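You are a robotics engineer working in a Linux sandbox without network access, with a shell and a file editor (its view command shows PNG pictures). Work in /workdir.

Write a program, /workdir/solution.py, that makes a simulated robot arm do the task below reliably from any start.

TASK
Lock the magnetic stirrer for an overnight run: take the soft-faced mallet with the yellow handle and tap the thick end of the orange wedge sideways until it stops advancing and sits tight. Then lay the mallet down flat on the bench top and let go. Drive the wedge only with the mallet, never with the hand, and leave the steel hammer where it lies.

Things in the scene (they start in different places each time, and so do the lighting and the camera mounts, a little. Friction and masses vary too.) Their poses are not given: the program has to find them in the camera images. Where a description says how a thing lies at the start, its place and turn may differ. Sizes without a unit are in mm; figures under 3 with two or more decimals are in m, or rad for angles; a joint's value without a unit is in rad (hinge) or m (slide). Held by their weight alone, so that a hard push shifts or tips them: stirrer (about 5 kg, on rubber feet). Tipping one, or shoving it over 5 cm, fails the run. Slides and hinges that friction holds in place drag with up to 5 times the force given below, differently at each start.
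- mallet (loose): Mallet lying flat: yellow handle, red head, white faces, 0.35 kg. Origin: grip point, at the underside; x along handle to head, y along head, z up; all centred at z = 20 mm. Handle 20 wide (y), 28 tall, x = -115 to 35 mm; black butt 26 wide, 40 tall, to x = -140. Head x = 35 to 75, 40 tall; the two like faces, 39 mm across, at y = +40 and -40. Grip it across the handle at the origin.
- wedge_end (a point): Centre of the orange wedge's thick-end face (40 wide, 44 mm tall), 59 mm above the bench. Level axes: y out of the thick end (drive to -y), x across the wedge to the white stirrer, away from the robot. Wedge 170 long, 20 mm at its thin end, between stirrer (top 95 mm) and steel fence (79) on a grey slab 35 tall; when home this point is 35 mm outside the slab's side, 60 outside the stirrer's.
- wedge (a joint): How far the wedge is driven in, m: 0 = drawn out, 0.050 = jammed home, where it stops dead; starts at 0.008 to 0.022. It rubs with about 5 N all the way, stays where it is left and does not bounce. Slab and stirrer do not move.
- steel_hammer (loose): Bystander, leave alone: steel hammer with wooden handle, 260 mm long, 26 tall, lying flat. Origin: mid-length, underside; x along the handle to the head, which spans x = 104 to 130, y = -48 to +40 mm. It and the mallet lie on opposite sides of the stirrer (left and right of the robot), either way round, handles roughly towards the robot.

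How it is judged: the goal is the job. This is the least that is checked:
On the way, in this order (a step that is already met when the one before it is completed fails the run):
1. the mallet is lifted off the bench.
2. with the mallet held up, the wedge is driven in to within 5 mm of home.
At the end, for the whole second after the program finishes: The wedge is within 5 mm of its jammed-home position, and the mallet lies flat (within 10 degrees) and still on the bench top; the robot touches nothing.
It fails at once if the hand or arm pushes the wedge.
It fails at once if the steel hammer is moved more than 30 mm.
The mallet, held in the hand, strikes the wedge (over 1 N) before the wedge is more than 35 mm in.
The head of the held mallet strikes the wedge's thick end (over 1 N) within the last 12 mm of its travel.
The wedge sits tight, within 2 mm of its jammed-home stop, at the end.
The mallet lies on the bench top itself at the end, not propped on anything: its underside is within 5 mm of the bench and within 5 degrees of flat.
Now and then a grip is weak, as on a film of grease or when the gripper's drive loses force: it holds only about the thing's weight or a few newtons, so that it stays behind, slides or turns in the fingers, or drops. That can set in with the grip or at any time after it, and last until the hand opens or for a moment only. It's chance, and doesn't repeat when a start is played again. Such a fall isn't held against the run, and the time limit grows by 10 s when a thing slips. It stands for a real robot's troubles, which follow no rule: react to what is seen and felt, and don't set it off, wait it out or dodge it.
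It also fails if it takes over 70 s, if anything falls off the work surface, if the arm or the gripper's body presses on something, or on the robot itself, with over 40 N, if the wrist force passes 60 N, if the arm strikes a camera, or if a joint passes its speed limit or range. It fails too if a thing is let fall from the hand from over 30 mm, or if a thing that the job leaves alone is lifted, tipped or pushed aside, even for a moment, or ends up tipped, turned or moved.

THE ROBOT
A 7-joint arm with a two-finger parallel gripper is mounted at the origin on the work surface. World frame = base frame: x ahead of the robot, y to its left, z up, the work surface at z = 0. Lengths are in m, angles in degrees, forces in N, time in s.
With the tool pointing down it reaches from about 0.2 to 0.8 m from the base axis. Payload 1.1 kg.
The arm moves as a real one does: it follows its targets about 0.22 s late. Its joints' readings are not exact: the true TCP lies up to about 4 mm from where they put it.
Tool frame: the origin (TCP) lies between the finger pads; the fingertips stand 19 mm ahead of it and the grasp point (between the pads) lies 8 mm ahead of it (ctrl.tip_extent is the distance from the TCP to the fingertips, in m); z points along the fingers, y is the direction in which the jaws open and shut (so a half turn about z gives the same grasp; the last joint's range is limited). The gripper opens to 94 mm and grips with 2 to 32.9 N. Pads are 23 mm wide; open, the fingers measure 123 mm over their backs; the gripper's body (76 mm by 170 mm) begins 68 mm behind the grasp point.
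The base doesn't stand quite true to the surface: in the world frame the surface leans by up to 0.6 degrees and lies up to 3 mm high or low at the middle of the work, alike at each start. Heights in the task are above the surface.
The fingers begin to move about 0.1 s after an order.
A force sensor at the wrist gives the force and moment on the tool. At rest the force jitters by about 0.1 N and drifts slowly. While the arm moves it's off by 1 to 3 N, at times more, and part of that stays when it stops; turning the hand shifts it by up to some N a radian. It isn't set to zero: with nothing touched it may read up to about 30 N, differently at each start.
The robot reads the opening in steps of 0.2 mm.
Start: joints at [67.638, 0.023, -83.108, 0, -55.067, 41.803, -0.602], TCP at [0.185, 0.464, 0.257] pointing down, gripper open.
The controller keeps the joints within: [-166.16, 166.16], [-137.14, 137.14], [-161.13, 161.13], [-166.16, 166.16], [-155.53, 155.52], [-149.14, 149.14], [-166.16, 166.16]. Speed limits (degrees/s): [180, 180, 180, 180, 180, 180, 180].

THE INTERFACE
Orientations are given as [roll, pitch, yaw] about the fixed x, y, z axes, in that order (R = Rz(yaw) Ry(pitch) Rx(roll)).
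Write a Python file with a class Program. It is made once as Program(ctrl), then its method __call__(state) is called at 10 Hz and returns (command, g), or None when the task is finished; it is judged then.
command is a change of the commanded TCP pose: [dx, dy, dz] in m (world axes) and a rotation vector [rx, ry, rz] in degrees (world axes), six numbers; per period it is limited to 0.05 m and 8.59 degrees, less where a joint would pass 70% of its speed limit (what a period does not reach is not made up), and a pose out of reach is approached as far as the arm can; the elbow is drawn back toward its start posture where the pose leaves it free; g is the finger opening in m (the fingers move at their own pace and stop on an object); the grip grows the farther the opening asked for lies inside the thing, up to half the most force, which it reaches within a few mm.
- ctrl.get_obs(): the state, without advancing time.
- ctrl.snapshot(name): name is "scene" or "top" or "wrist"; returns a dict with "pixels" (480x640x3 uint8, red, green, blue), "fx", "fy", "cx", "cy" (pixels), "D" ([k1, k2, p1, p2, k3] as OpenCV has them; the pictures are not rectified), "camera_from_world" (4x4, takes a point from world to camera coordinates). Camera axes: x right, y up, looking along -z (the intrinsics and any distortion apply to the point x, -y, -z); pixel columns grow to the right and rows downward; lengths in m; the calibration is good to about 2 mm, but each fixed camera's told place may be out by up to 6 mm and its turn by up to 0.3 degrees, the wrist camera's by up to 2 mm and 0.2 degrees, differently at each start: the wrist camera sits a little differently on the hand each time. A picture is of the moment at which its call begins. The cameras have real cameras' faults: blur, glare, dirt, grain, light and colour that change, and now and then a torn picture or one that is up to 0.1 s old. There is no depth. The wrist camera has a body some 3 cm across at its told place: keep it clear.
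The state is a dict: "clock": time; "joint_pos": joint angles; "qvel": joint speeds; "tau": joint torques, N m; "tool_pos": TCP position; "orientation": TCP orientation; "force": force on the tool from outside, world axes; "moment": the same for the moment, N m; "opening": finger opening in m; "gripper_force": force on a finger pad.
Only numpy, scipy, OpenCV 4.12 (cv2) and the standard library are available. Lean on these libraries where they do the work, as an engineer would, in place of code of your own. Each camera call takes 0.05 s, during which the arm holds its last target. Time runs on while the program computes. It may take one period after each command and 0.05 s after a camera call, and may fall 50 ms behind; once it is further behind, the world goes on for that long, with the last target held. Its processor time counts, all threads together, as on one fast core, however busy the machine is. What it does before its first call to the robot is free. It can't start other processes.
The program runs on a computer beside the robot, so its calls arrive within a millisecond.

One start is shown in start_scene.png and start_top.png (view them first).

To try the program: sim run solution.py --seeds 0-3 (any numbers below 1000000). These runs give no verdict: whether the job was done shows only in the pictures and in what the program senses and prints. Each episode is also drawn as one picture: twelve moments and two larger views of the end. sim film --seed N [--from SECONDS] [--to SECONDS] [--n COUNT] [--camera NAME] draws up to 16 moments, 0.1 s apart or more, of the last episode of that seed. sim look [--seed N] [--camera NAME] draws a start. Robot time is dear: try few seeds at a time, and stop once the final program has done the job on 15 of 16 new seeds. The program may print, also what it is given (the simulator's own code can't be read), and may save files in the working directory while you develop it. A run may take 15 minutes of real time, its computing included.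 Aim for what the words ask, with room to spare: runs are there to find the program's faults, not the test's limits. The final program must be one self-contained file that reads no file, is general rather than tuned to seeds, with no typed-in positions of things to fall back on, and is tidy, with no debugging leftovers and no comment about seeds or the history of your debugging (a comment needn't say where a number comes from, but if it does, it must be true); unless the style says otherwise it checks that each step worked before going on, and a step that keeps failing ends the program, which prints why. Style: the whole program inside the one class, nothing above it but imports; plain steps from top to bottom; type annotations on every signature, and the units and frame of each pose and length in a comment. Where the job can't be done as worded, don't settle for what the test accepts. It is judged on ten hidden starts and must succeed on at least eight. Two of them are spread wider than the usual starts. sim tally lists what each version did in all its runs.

View /workdir/start_scene.png

View /workdir/start_top.png

```bash
cd /workdir; ls -la; sim --help; nproc; python3 -V
```

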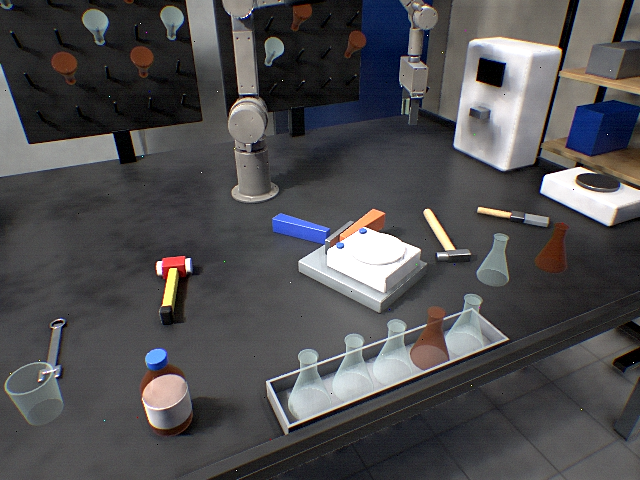

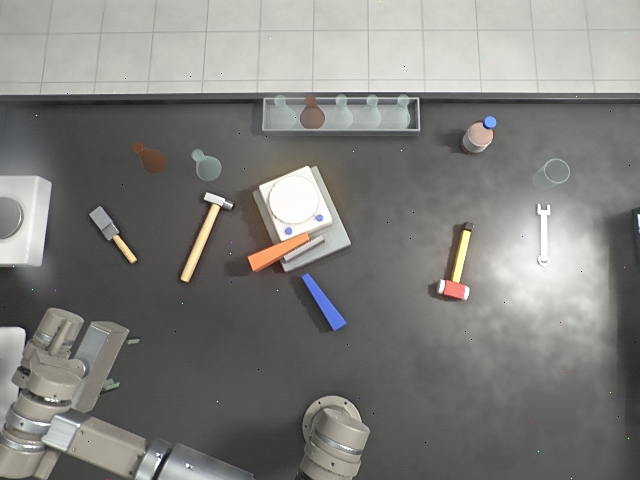

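```text
total 900
drwxr-xr-x  3 agent agent   4096 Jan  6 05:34 .
drwxr-xr-x 23 root  root    4096 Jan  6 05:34 ..
drwxr-xr-x  2 agent agent   4096 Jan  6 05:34 pics
-rw-r--r--  1 agent agent 536696 Jan  1  1970 start_scene.png
-rw-r--r--  1 agent agent 367968 Jan  1  1970 start_top.png
usage: sim [-h] {run,look,film,tally} ...

positional arguments:
  {run,look,film,tally}

options:
  -h, --help            show this help message and exit
4
Python 3.13.15
```

```bash
cd /workdir; for c in run look film tally; do sim $c --help; done; ls pics; for s in 0 1 2 3 4 5; do sim look --seed $s --camera top; done; sim look --seed 0 --camera wrist; ls pics
```

```text
usage: sim run [-h] [--seeds SEEDS] [--film] program

positional arguments:
  program

options:
  -h, --help     show this help message and exit
  --seeds SEEDS
  --film
usage: sim look [-h] [--seed SEED] [--camera CAMERA]

options:
  -h, --help       show this help message and exit
  --seed SEED
  --camera CAMERA
usage: sim film [-h] [--seed SEED] [--from START] [--to STOP] [--n N]
                [--camera CAMERA]

options:
  -h, --help       show this help message and exit
  --seed SEED
  --from START
  --to STOP
  --n N
  --camera CAMERA
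usage: sim tally [-h] [program]

positional arguments:
  program

options:
  -h, --help  show this help message and exit
picture: /workdir/pics/look_1.png
picture: /workdir/pics/look_2.png
picture: /workdir/pics/look_3.png
picture: /workdir/pics/look_4.png
picture: /workdir/pics/look_5.png
picture: /workdir/pics/look_6.png
picture: /workdir/pics/look_7.png
look_1.png
look_2.png
look_3.png
look_4.png
look_5.png
look_6.png
look_7.png
```

```bash
cd /workdir; python3 -c "
import cv2,numpy as np
I=[cv2.imread(f'pics/look_{i}.png') for i in range(1,8)]
print([i.shape for i in I])
I=[cv2.resize(i,(640,480)) for i in I]
cv2.imwrite('m.png',np.vstack([np.hstack(I[:3]),np.hstack(I[3:6])]))"
```

View /workdir/m.png

View /workdir/pics/look_7.png

```text
[(480, 640, 3), (480, 640, 3), (480, 640, 3), (480, 640, 3), (480, 640, 3), (480, 640, 3), (480, 640, 3)]
```

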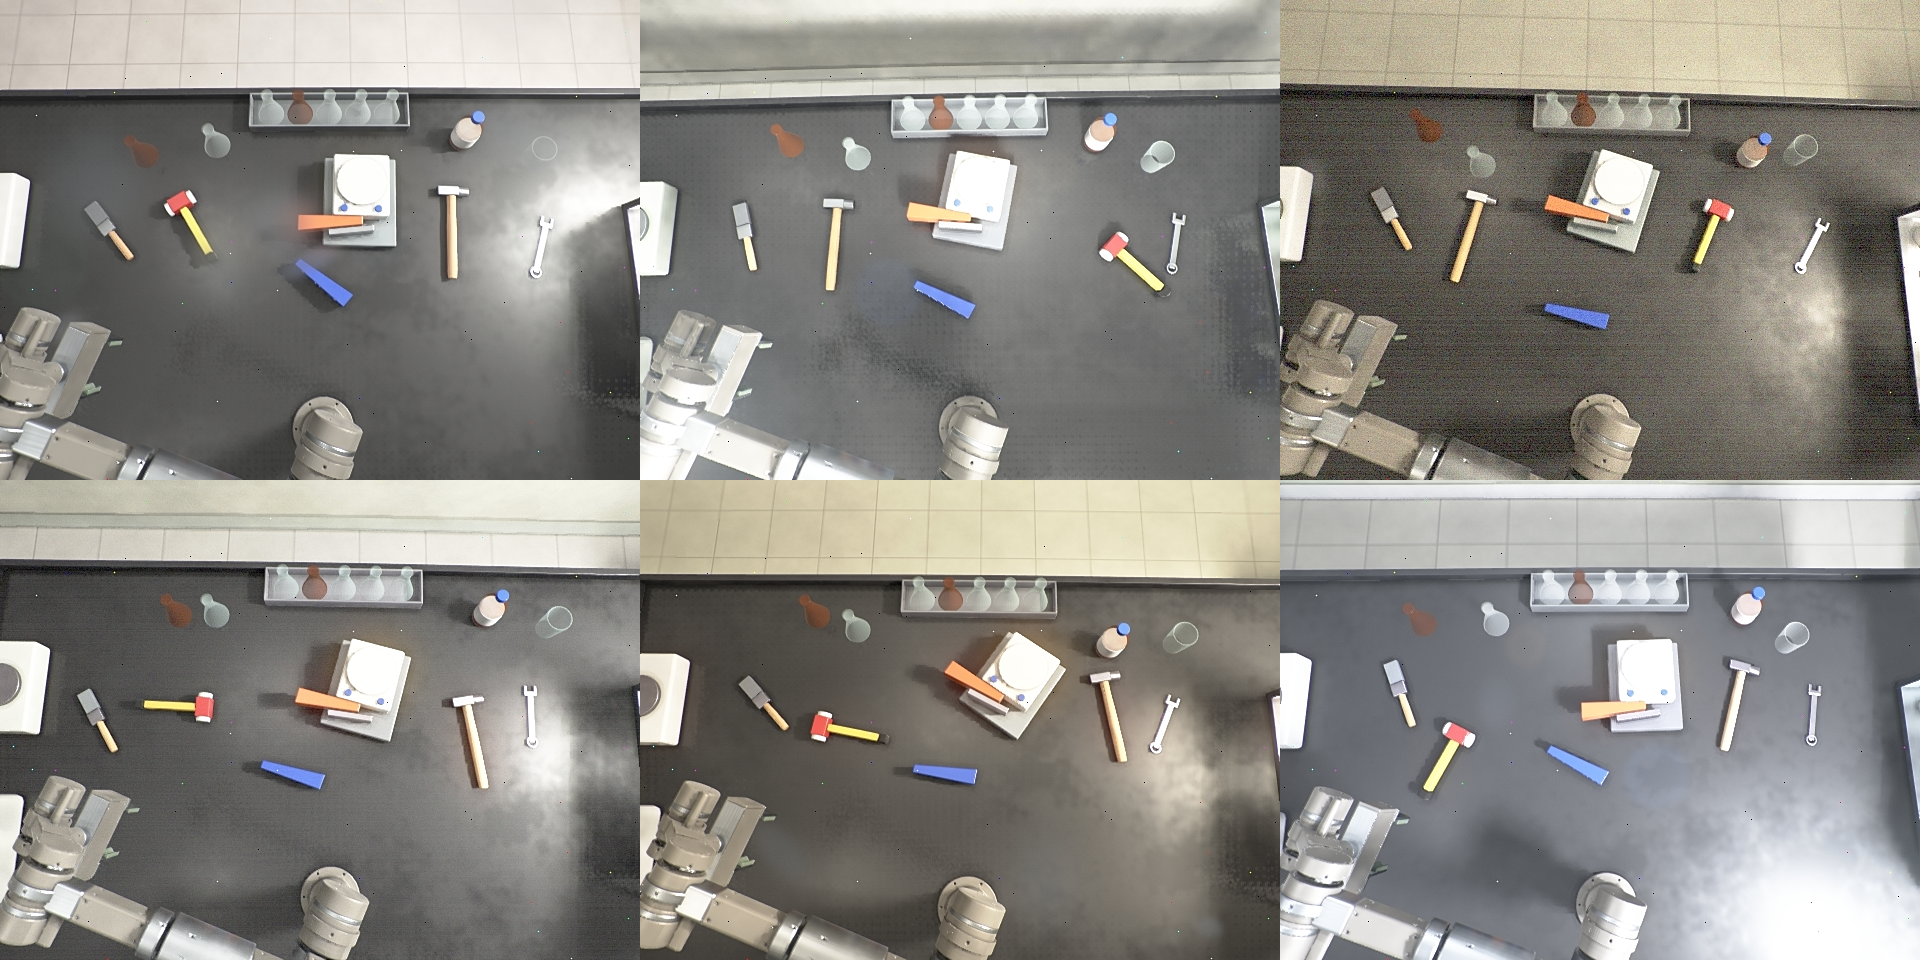

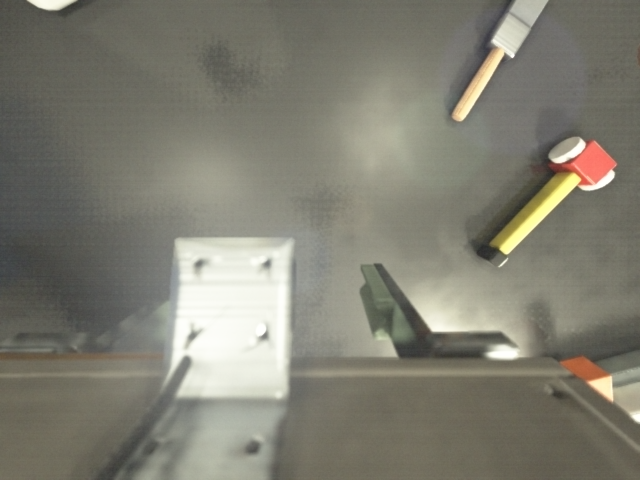

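```bash
cd /workdir; mkdir -p d; cat > probe.py <<'E'
import numpy as np, cv2, pickle
np.set_printoptions(precision=4,suppress=True)
class Program:
    def __init__(s,c):
        s.c=c; s.n=0
        print([a for a in dir(c) if not a.startswith('_')], c.tip_extent)
        for n in ('top','scene','wrist'):
            d=c.snapshot(n); print(n,{k:v for k,v in d.items() if k!='pixels'}); print(np.linalg.inv(d['camera_from_world']))
        print(c.get_obs())
    def __call__(s,st):
        s.n+=1
        print(st['clock'],st['tool_pos'],st['orientation'],st['joint_pos'],st['force'],st['opening'],st['gripper_force'])
        if s.n<4: return [0,0,0,0,0,0],0.094
        if s.n<10: return [0.02,-0.02,0,0,0,-5],0.0
        if s.n<20: return [0,0,0,0,0,0],0.0
E
sim run probe.py --seeds 0
```

```text
seed 0: ran (3.35 s)
  peaks (forces smoothed over 0.04 s; joint_speed as a share of its limit): {'wrist_N': 1.18, 'joint_speed': 0.19}
  printed:
    ['PlanningError', 'get_obs', 'snapshot', 'tip_extent'] 0.019
    top {'fx': 432.1133333333333, 'fy': 431.56666666666666, 'cx': 324.15333333333336, 'cy': 239.78666666666666, 'D': array([-0.0562,  0.0644,  0.0006,  0.0008, -0.0208]), 'camera_from_world': array([[-0.0073, -0.9999,  0.0083, -0.0008],
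           [ 0.982 , -0.0056,  0.1889, -0.4942],
           [-0.1889,  0.0095,  0.982 , -1.1162],
           [ 0.    ,  0.    ,  0.    ,  1.    ]])}
    [[-0.0073  0.982  -0.1889  0.2745]
     [-0.9999 -0.0056  0.0095  0.0071]
     [ 0.0083  0.1889  0.982   1.1894]
     [ 0.      0.      0.      1.    ]]
    scene {'fx': 460.82, 'fy': 460.82, 'cx': 319.5, 'cy': 239.5, 'D': array([-0.,  0.,  0.,  0.,  0.]), 'camera_from_world': array([[ 0.4123,  0.911 ,  0.0012, -0.208 ],
           [-0.5077,  0.2286,  0.8306,  0.1871],
           [ 0.7565, -0.3431,  0.5568, -1.5475],
           [ 0.    ,  0.    ,  0.    ,  1.    ]])}
    [[ 0.4123 -0.5077  0.7565  1.3514]
     [ 0.911   0.2286 -0.3431 -0.3842]
     [ 0.0012  0.8306  0.5568  0.7065]
     [ 0.      0.      0.      1.    ]]
    wrist {'fx': 229.4194398682043, 'fy': 230.11532125205932, 'cx': 324.9879736408567, 'cy': 238.55897858319605, 'D': array([0., 0., 0., 0., 0.]), 'camera_from_world': array([[ 0.9289, -0.3705,  0.0004, -0.0231],
           [ 0.3586,  0.8988, -0.252 , -0.4505],
           [ 0.093 ,  0.2342,  0.9677, -0.5203],
           [ 0.    ,  0.    ,  0.    ,  1.    ]])}
    [[ 0.9289  0.3586  0.093   0.2313]
     [-0.3705  0.8988  0.2342  0.5182]
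     [ 0.0004 -0.252   0.9677  0.3899]
     [ 0.      0.      0.      1.    ]]
    {'clock': 0.15, 'joint_pos': array([ 67.6373,   0.0564, -83.1662,   0.0047, -55.0797,  41.8033,
            -0.6017]), 'qvel': array([ 0.0394,  0.0637, -0.1058,  0.0444,  0.1663,  0.0344, -0.0022]), 'tau': array([  0.1227, -21.1525,  21.276 ,  -0.4104,   1.3425,   0.0007,
            -0.0279]), 'tool_pos': array([0.1852, 0.464 , 0.2567]), 'orientation': array([ 179.9942,   -0.1055, -111.7605]), 'force': array([ 2.408 ,  4.7208, -7.8509]), 'moment': array([ 0.2072, -0.0268,  0.0488]), 'gripper_force': 0.0, 'opening': 0.094068}
    0.15 [0.1852 0.464  0.2567] [ 179.9942   -0.1055 -111.7605] [ 67.6373   0.0564 -83.1662   0.0047 -55.0797  41.8033  -0.6017] [ 2.408   4.7208 -7.8509] 0.094068 0.0
    0.25 [0.1852 0.464  0.2567] [ 179.9942   -0.1053 -111.7601] [ 67.6375   0.0564 -83.1661   0.0047 -55.0796  41.8032  -0.6018] [ 2.3551  4.5663 -7.7995] 0.094068 0.0
    0.35 [0.1852 0.464  0.2567] [ 179.9941   -0.1059 -111.7602] [ 67.6374   0.0563 -83.1662   0.0048 -55.0799  41.8035  -0.6018] [ 2.4613  4.8064 -7.7917] 0.094068 0.0
    0.45 [0.1852 0.464  0.2567] [ 179.9941   -0.1055 -111.7608] [ 67.6373   0.0563 -83.1664   0.0048 -55.0798  41.8031  -0.6014] [ 2.4712  4.6486 -7.7559] 0.094068 0.0
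    0.55 [0.1852 0.464  0.2567] [ 179.9911   -0.1017 -111.7666] [ 67.634    0.0523 -83.1683   0.0079 -55.0792  41.802   -0.5984] [ 2.0499  5.0101 -8.3063] 0.094068 0.0
    0.65 [0.1916 0.461  0.26  ] [ 179.9896    0.35   -113.3177] [ 66.8233  -0.4307 -83.2619   0.0096 -55.153   41.6657   0.1422] [ 1.4728  6.8451 -7.3671] 0.081405 0.0
    0.75 [0.2059 0.4479 0.2616] [ 179.9807    0.5085 -116.7325] [ 64.6963  -1.5731 -84.1315   0.0066 -55.5933  41.3394   1.4296] [ 0.6838  3.8759 -6.8733] 0.061908000000000005 0.0
    0.85 [0.2237 0.4306 0.2618] [ 179.9678    0.5131 -121.0479] [ 61.9209  -2.8223 -85.2451   0.0057 -56.0776  40.9855   2.9694] [ 3.2344  3.3972 -7.5641] 0.041607 0.0
    0.95 [0.243  0.4118 0.262 ] [ 179.9529    0.5236 -125.7637] [ 58.8141  -3.9712 -86.2632   0.0052 -56.5205  40.6619   4.5783] [ 2.9359  3.4345 -8.6893] 0.021306000000000002 0.0
    1.05 [0.263  0.3923 0.262 ] [ 179.9375    0.5321 -130.6463] [ 55.5252  -4.9243 -87.1006   0.005  -56.8915  40.3965   6.1719] [ 4.0082  4.4441 -7.3041] 0.0038190000000000003 0.0
    1.15 [0.2826 0.3729 0.262 ] [ 179.9273    0.5324 -135.4675] [ 52.1995  -5.6334 -87.7206   0.001  -57.1715  40.2039   7.6668] [ 5.6984  3.5549 -7.751 ] 0.000402 0.0
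    1.25 [0.296 0.359 0.262] [ 179.9194    0.5257 -138.7958] [ 49.8462  -6.0451 -88.081    0.0007 -57.3372  40.095    8.6418] [ 5.0254  3.2625 -7.6953] 0.000402 0.0
    1.35 [0.302  0.3517 0.2611] [ 179.928    0.43  -140.449] [ 48.6929  -6.2245 -88.3357   0.0028 -57.4401  40.0127   9.142 ] [ 4.9078  3.8106 -8.5411] 0.000402 0.0
    1.45 [0.3041 0.3479 0.2595] [ 179.957     0.2343 -141.1794] [ 48.1892  -6.2852 -88.5634   0.0043 -57.5109  39.9727   9.369 ] [ 5.0478  3.003  -7.8162] 0.000402 0.0
    1.55 [0.3048 0.3461 0.2585] [ 179.9763    0.1151 -141.4905] [ 47.9767  -6.3102 -88.6995   0.0045 -57.5433  39.95     9.4677] [ 4.9934  3.6274 -7.7905] 0.000402 0.0
    1.65 [0.3051 0.3453 0.258 ] [ 179.9851    0.0604 -141.6266] [ 47.8825  -6.3275 -88.7686   0.0048 -57.5591  39.9378   9.5097] [ 5.1553  3.7785 -7.6241] 0.000402 0.0
    1.75 [0.3052 0.3449 0.2578] [ 179.9897    0.034  -141.6914] [ 47.8361  -6.3404 -88.8051   0.0046 -57.5688  39.9312   9.528 ] [ 5.2473  3.704  -7.9916] 0.000402 0.0
    1.85 [0.3053 0.3447 0.2577] [ 179.9918    0.0189 -141.7234] [ 47.8112  -6.3483 -88.8255   0.005  -57.5748  39.928    9.5352] [ 5.2442  3.7199 -7.9584] 0.000402 0.0
    1.95 [0.3053 0.3445 0.2576] [ 179.9928    0.0114 -141.7411] [ 47.7972  -6.3525 -88.8369   0.0053 -57.5779  39.9253   9.539 ] [ 5.3009  3.6218 -7.8745] 0.000402 0.0
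    2.05 [0.3053 0.3445 0.2576] [ 179.9938    0.0061 -141.7508] [ 47.7888  -6.3546 -88.8434   0.0051 -57.5801  39.9241   9.5403] [ 5.1689  3.5252 -8.0068] 0.000402 0.0
seed 0 drawn, picture: /workdir/pics/film_1_0.png
1 run
```

View /workdir/pics/film_1_0.png

```bash
cd /workdir; for s in $(seq 6 29); do sim look --seed $s --camera top >/dev/null; done; python3 -c "
import cv2,numpy as np
I=[cv2.imread(f'pics/look_{i}.png')[80:400,40:600] for i in range(8,32)]
cv2.imwrite('m.png',np.vstack([np.hstack(I[i*4:i*4+4]) for i in range(6)]))"; sim tally
```

View /workdir/m.png

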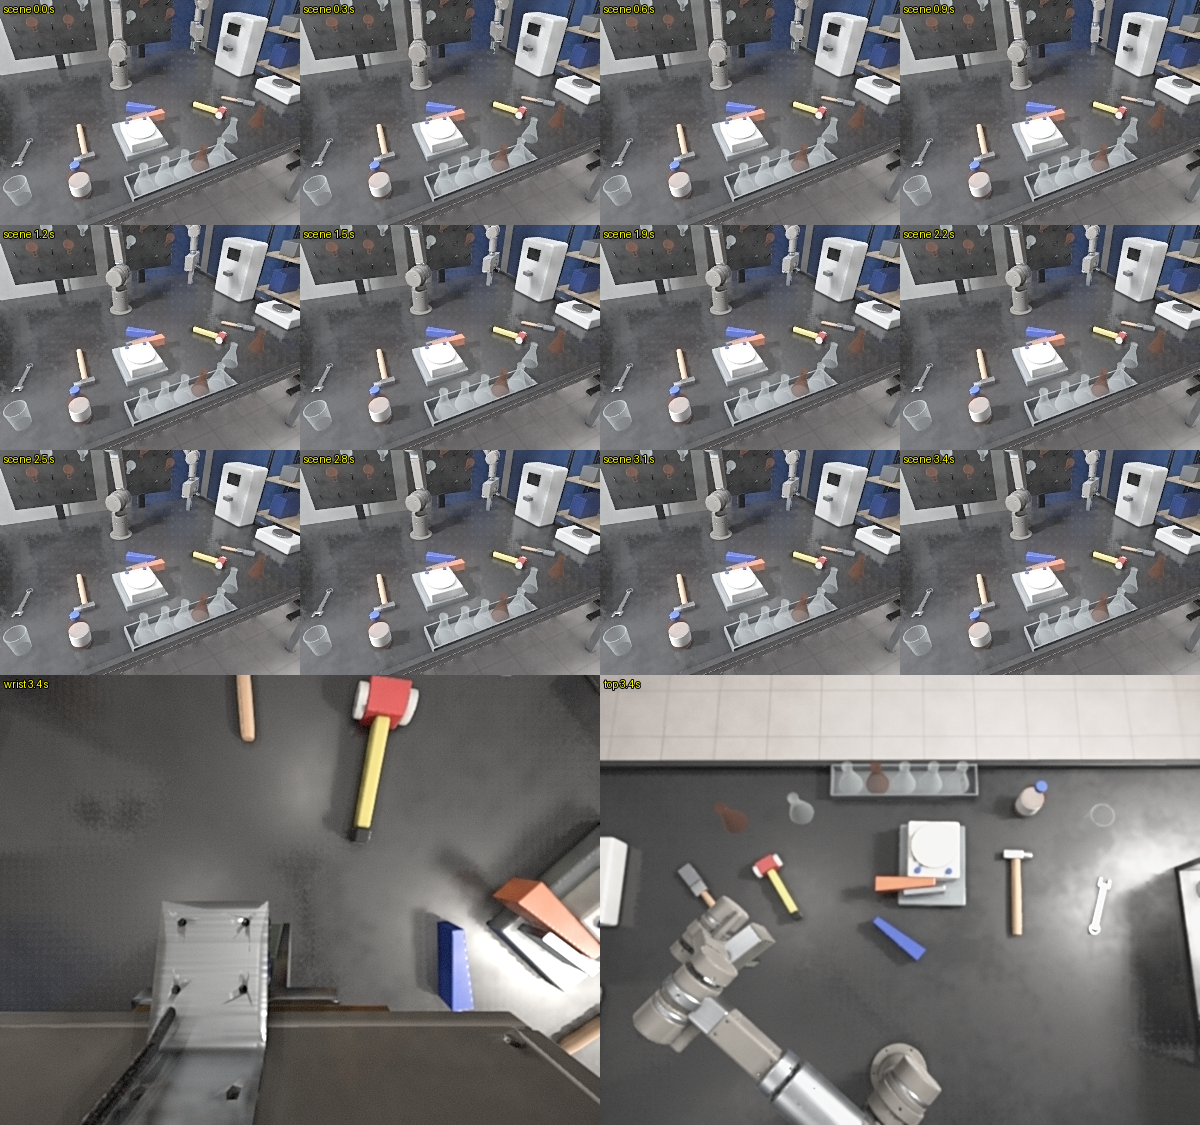

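```text
version 1, probe.py: 1 runs, on seeds 0; peak wrist force 1 N, highest fall 0 mm, largest shift of a thing to be left alone 0 mm
The program as it stands hasn't run.
```

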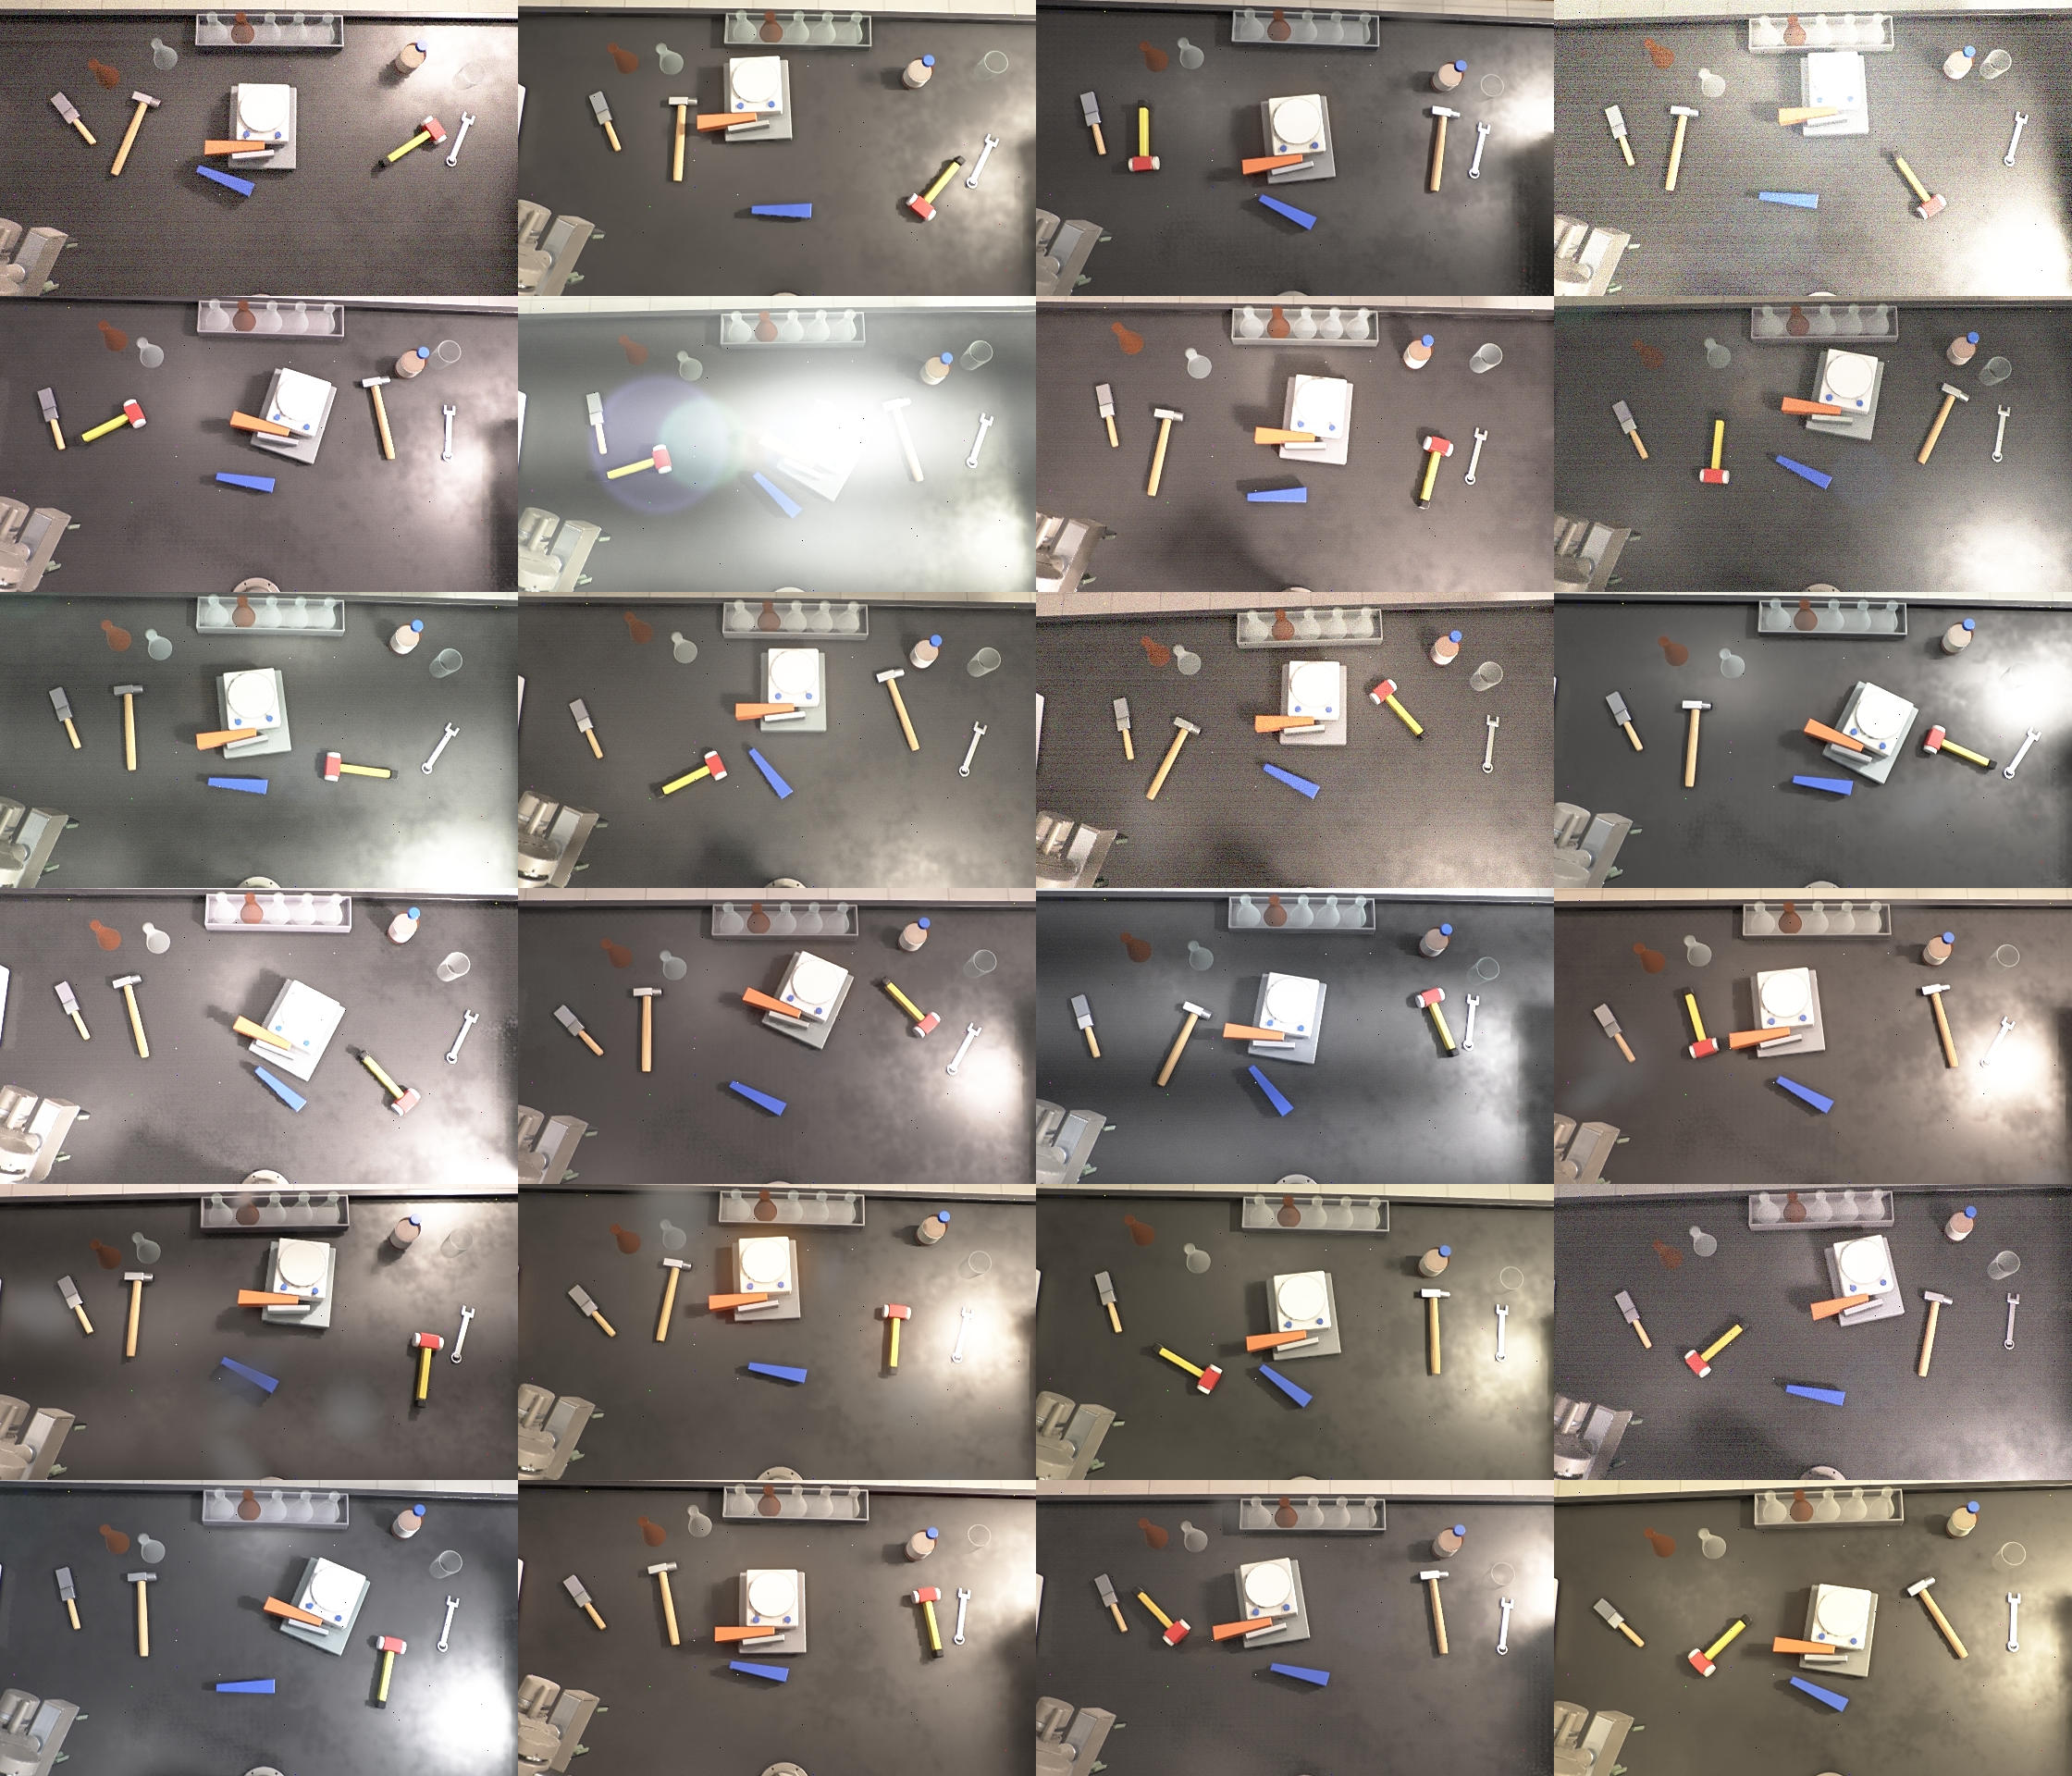

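```bash
cd /workdir; for s in 0 4 9 11 13 18 7 21; do sim look --seed $s --camera scene >/dev/null; done; python3 -c "
import cv2,numpy as np
I=[cv2.imread(f'pics/look_{i}.png')[130:400,40:600] for i in range(32,40)]
cv2.imwrite('m.png',np.vstack([np.hstack(I[i*3:i*3+3]) if i<2 else np.hstack(I[6:]+[I[0]*0]) for i in range(3)]))
H=[]
for i in [1,2,3,11,13,14,15,20]:
    a=cv2.imread(f'pics/look_{i}.png')[110:330,80:560]; b=cv2.GaussianBlur(cv2.medianBlur(a,3),(0,0),.8)
    h=cv2.cvtColor(b.astype(np.float32)/255,cv2.COLOR_BGR2HSV); hu=(h[...,0]+20)%360; c=h[...,1]*h[...,2]
    v=cv2.applyColorMap(np.clip(hu/100*255,0,255).astype(np.uint8),cv2.COLORMAP_JET)*np.clip(c*2.5,0,1)[...,None]*(hu<100)[...,None]
    H.append(np.hstack([a,v.astype(np.uint8)]))
cv2.imwrite('m2.png',np.hstack([np.vstack(H[:4]),np.vstack(H[4:])]))
"
```

View /workdir/m.png

View /workdir/m2.png

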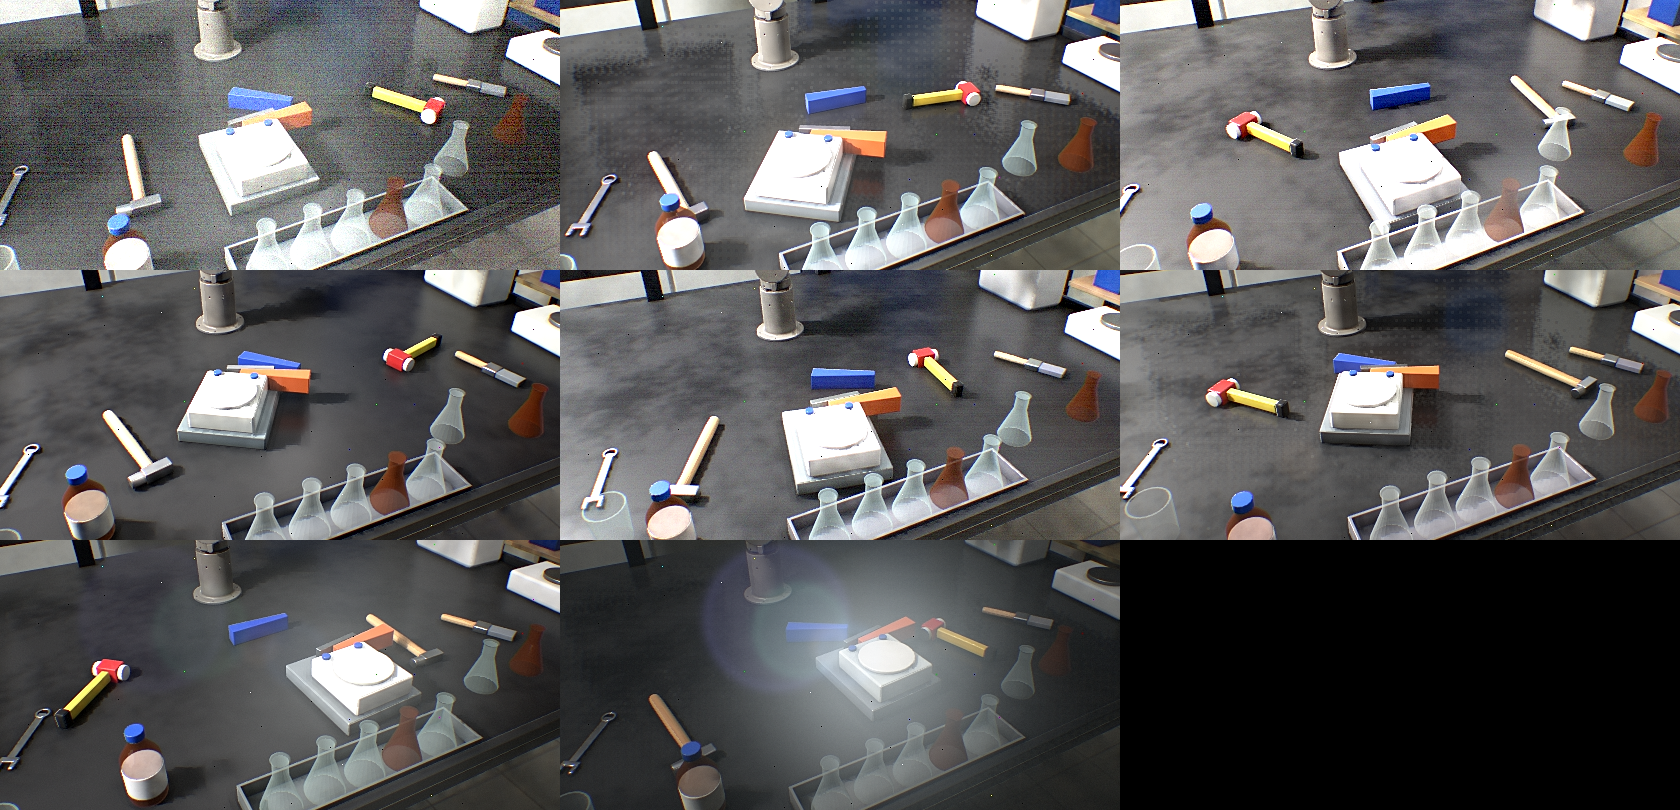

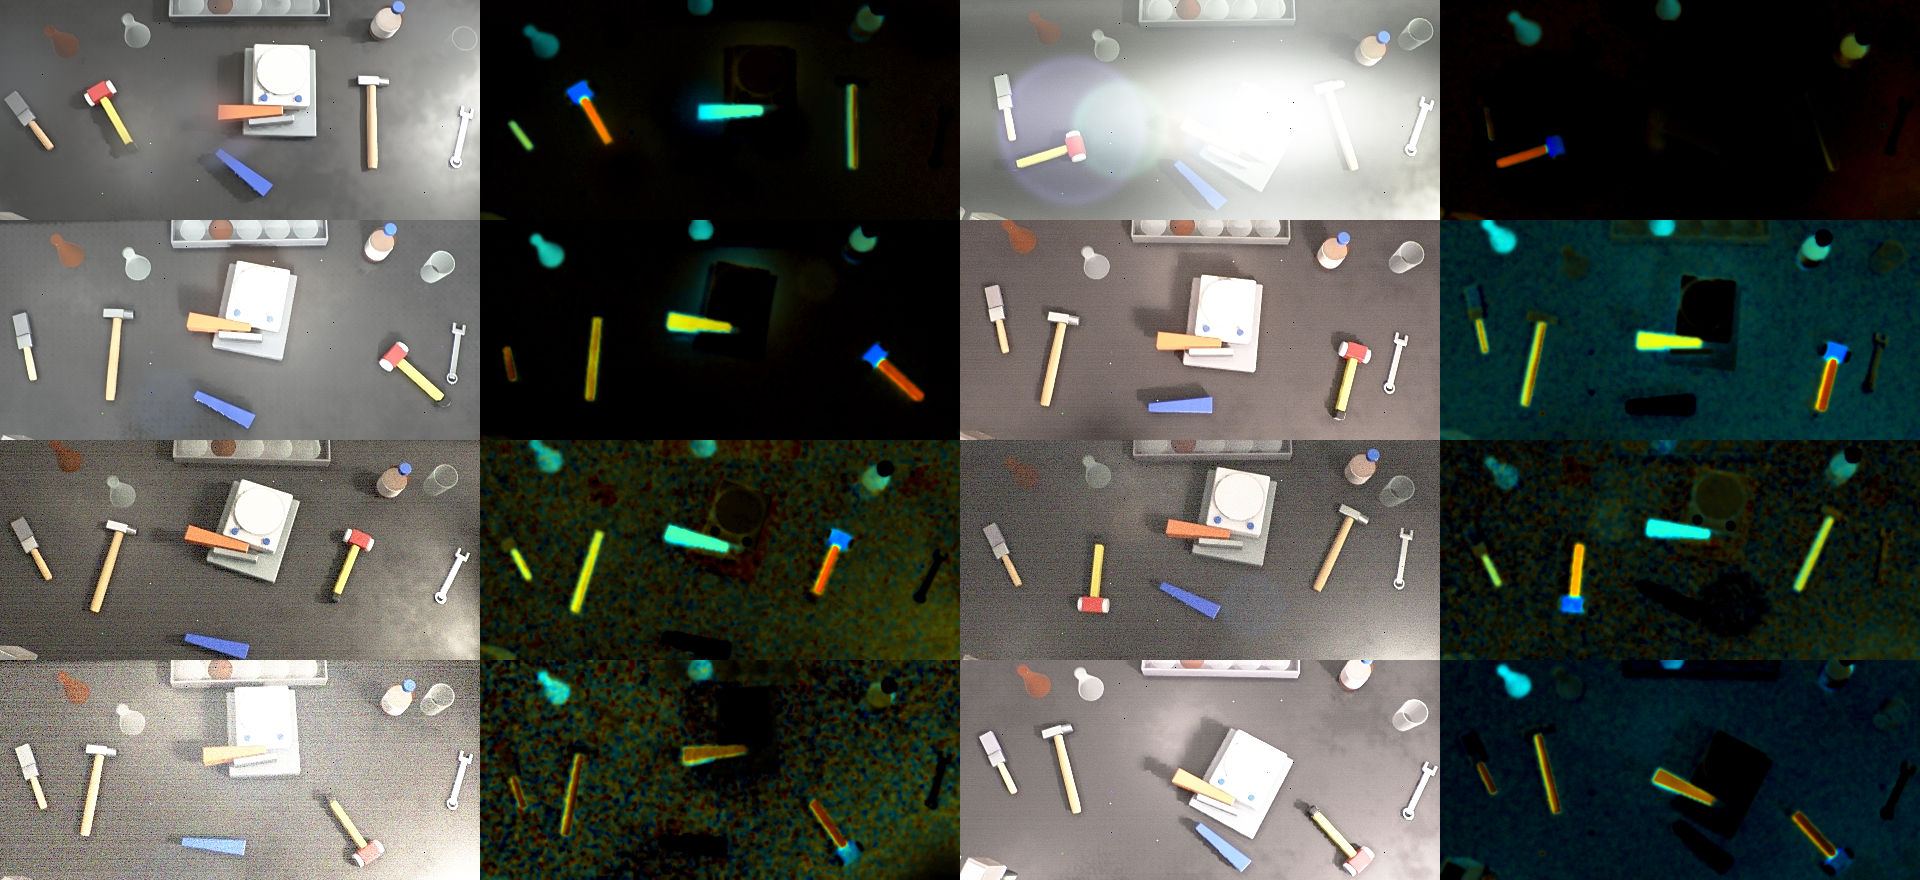

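```bash
cd /workdir; cat > base.py <<'E'
import numpy as np, cv2, pickle, time, os
from scipy.spatial.transform import Rotation as Rot
np.set_printoptions(precision=4,suppress=True,linewidth=200)
def project(v,P):
    T=v['camera_from_world']; c=(P@T[:3,:3].T+T[:3,3]); z=np.maximum(-c[...,2],1e-3)
    x=c[...,0]/z; y=-c[...,1]/z; k1,k2,p1,p2,k3=v['D']; r=np.minimum(x*x+y*y,1.5); k=1+r*(k1+r*(k2+r*k3))
    return np.stack([v['fx']*(x*k+2*p1*x*y+p2*(r+2*x*x))+v['cx'],v['fy']*(y*k+p1*(r+2*y*y)+2*p2*x*y)+v['cy']],-1)
def feat(px):
    a=cv2.GaussianBlur(cv2.medianBlur(px,3).astype(np.float32)/255,(0,0),.8)
    g=np.median(a[::8,::8].reshape(-1,3)/(a[::8,::8].reshape(-1,3).mean(1,keepdims=True)+1e-3),0)
    f=np.dstack([a[...,0]-a[...,1],a[...,1]-a[...,2]])
    return f-np.median(f[::8,::8].reshape(-1,2),0)
S=.004
GX,GY=np.meshgrid(np.arange(.05,.85,S),np.arange(-.7,.7,S),indexing='ij')
def rect(x0,x1,y0,y1): return np.array([[x0,y0],[x1,y0],[x1,y1],[x0,y1]])
M={'mallet':(.028,[(rect(-.115,.035,-.011,.011),(.08,.45)),(rect(.035,.075,-.027,.027),(.45,0))],range(0,360,6)),
   'wedge':(.075,[(np.array([[.02,0],[.02,-.17],[0,-.17],[-.02,0]]),(.3,.25))],range(-66,67,4))}
def search(v,name):
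    z,parts,yaws=M[name]
    uv=project(v,np.dstack([GX,GY,GX*0+z])).astype(np.float32)
    f=cv2.remap(feat(v['pixels']),uv,None,cv2.INTER_LINEAR)
    res=[]
    for a in yaws:
        R=Rot.from_euler('z',a,degrees=True).as_matrix()[:2,:2]
        pl=[p@R.T/S for p,_ in parts]; al=np.vstack(pl); lo=np.floor(al.min(0))-5; n=(np.ceil(al.max(0))+6-lo).astype(int)
        t=np.zeros((*n,2),np.float32)
        for p,(_,c) in zip(pl,parts): cv2.fillConvexPoly(t,np.round((p-lo)[:,::-1]*16).astype(np.int32),c,shift=4)
        t=cv2.GaussianBlur(t,(0,0),1)
        r=cv2.matchTemplate(f,t,cv2.TM_CCOEFF_NORMED)
        i,j=np.unravel_index(r.argmax(),r.shape)
        res.append((r[i,j],GX[0,0]+(i-lo[0])*S,GY[0,0]+(j-lo[1])*S,a))
    res=np.array(sorted(res,reverse=True)); o=res[np.hypot(*(res[:,1:3]-res[0,1:3]).T)>.08]
    return res[0],(o[0,0] if len(o) else 0)
E
cat > t1.py <<'E'
from base import *
top=dict(fx=432.11,fy=431.57,cx=324.15,cy=239.79,D=np.array([-0.0562,0.0644,0.0006,0.0008,-0.0208]),camera_from_world=np.array([[-0.0073,-0.9999,0.0083,-0.0008],[0.982,-0.0056,0.1889,-0.4942],[-0.1889,0.0095,0.982,-1.1162],[0,0,0,1]]))
sc=dict(fx=460.82,fy=460.82,cx=319.5,cy=239.5,D=np.zeros(5),camera_from_world=np.array([[0.4123,0.911,0.0012,-0.208],[-0.5077,0.2286,0.8306,0.1871],[0.7565,-0.3431,0.5568,-1.5475],[0,0,0,1]]))
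if __name__=='__main__':
  for k,(i,c) in enumerate([(i,top) for i in list(range(1,7))+list(range(8,32))]+[(i,sc) for i in range(32,40)]):
    v=dict(c,pixels=cv2.imread(f'pics/look_{i}.png')[...,::-1].copy()); t=time.process_time()
    print(k,*search(v,'mallet'),*search(v,'wedge'),round(time.process_time()-t,2))
E
python3 t1.py
```

```text
0 [ 0.9524  0.562   0.372  30.    ] 0.6393625736236572 [ 0.9426  0.538   0.064  -2.    ] 0.7193267941474915 0.57
1 [ 0.9402  0.442  -0.456  42.    ] 0.6626263856887817 [  0.8201   0.566    0.148  -10.    ] 0.71244215965271 0.52
2 [  0.9463   0.538   -0.304  336.    ] 0.6616845726966858 [  0.9563   0.594    0.152  -18.    ] 0.7294178605079651 0.52
3 [  0.9307   0.538    0.384  264.    ] 0.6732645630836487 [  0.9176   0.554    0.068  -14.    ] 0.6872787475585938 0.51
4 [ 0.9401  0.474   0.336  78.    ] 0.6716468930244446 [  0.935   0.634   0.04  -34.   ] 0.617039680480957 0.52
5 [  0.9439   0.414    0.42   336.    ] 0.6576712131500244 [0.8266 0.51   0.056  2.    ] 0.693115234375 0.53
6 [  0.9106   0.522   -0.476  300.    ] 0.683245062828064 [ 0.9446  0.49    0.164  -2.    ] 0.7985574007034302 0.54
7 [  0.9298   0.362   -0.448  138.    ] 0.6796479225158691 [0.9387 0.566  0.236  2.    ] 0.7066038846969604 0.53
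8 [  0.9595   0.51     0.46   180.    ] 0.6594829559326172 [0.9517 0.434  0.156  6.    ] 0.7053802013397217 0.52
9 [  0.8067   0.37    -0.304  216.    ] 0.569379985332489 [0.6813 0.574  0.108  6.    ] 0.6109892725944519 0.52
10 [  0.9566   0.57     0.432  300.    ] 0.6685300469398499 [  0.9431   0.566    0.088  -18.    ] 0.597044050693512 0.52
11 [  0.9081   0.438    0.4    288.    ] 0.543489396572113 [  0.6147   0.81     0.48   -38.    ] 0.5856215357780457 0.53
12 [  0.9079   0.442   -0.404  342.    ] 0.6744867563247681 [ 0.8088  0.514   0.12   -6.    ] 0.5159574151039124 0.51
13 [  0.9691   0.458    0.296  174.    ] 0.64377760887146 [  0.9319   0.606    0.096  -10.    ] 0.7676418423652649 0.52
14 [ 0.9452  0.41   -0.26   84.    ] 0.6887582540512085 [0.9297 0.486  0.184  6.    ] 0.5861249566078186 0.53
15 [  0.9457   0.398    0.236  294.    ] 0.6676899790763855 [0.9227 0.57   0.128  2.    ] 0.6351040005683899 0.54
16 [ 0.9373  0.606  -0.296  36.    ] 0.6773443222045898 [ 0.8989  0.538   0.124  -2.    ] 0.7368494868278503 0.53
17 [ 0.9348  0.474  -0.404  66.    ] 0.6493141055107117 [  0.9641   0.534    0.028  -26.    ] 0.7073601484298706 0.51
18 [  0.7851   0.342   -0.376  222.    ] 0.6588769555091858 [  0.6739   0.526    0.076  -26.    ] 0.5472057461738586 0.52
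19 [  0.9608   0.574   -0.408  222.    ] 0.6258181929588318 [  0.9457   0.618    0.1    -26.    ] 0.7155771255493164 0.51
20 [ 0.9125  0.566  -0.42   18.    ] 0.6968688368797302 [  0.9538   0.506    0.208  -10.    ] 0.8475908637046814 0.52
21 [  0.9782   0.518    0.348  198.    ] 0.6655585765838623 [0.9422 0.478  0.24   6.    ] 0.7184892296791077 0.53
22 [  0.9707   0.414   -0.488  348.    ] 0.6687090396881104 [ 0.9363  0.59    0.064  -6.    ] 0.6653393507003784 0.53
23 [  0.9174   0.506   -0.344  354.    ] 0.6676572561264038 [0.9288 0.578  0.2    2.    ] 0.6797744035720825 0.53
24 [  0.963   0.39    0.304 240.   ] 0.6295783519744873 [0.9516 0.454  0.144  6.    ] 0.6266014575958252 0.52
25 [  0.9623   0.442    0.308  132.    ] 0.6637187600135803 [ 0.9335  0.55    0.012  10.    ] 0.6800044775009155 0.52
26 [  0.9343   0.394   -0.372  342.    ] 0.6674390435218811 [  0.9582   0.562   -0.008  -22.    ] 0.7184545397758484 0.53
27 [ 0.9255  0.546  -0.452   6.    ] 0.6714819073677063 [0.9595 0.47   0.184  2.    ] 0.6336694955825806 0.51
28 [  0.9447   0.526    0.4    222.    ] 0.6336922645568848 [ 0.9421  0.474   0.24   10.    ] 0.6402331590652466 0.52
29 [  0.9601   0.438    0.296  132.    ] 0.6508771777153015 [  0.9546   0.446    0.116  -10.    ] 0.696501612663269 0.52
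30 [ 0.7656  0.546   0.38   48.    ] 0.5128222703933716 [ 0.6775  0.722   0.552  30.    ] 0.5041841268539429 0.51
31 [ 0.7822  0.482   0.356  90.    ] 0.5697967410087585 [  0.6453   0.682    0.028  -58.    ] 0.5224413275718689 0.52
32 [  0.793   0.362  -0.328 204.   ] 0.6127588152885437 [ 0.5056  0.754   0.608  18.    ] 0.46319082379341125 0.54
33 [  0.734   0.446   0.448 282.   ] 0.5473824143409729 [ 0.5633  0.49    0.36   46.    ] 0.5585465431213379 0.54
34 [  0.8194   0.458    0.3    168.    ] 0.5676773190498352 [ 0.7094  0.722   0.608  30.    ] 0.6368212103843689 0.53
35 [  0.832   0.318  -0.368 210.   ] 0.6448667049407959 [ 0.6848  0.742   0.632  22.    ] 0.6745347380638123 0.53
36 [  0.8704   0.362   -0.42   144.    ] 0.5703246593475342 [0.7751 0.51   0.316  6.    ] 0.7047048211097717 0.52
37 [  0.7712   0.474    0.348  192.    ] 0.5462315678596497 [ 0.812  0.438  0.236 10.   ] 0.7120885848999023 0.51
```

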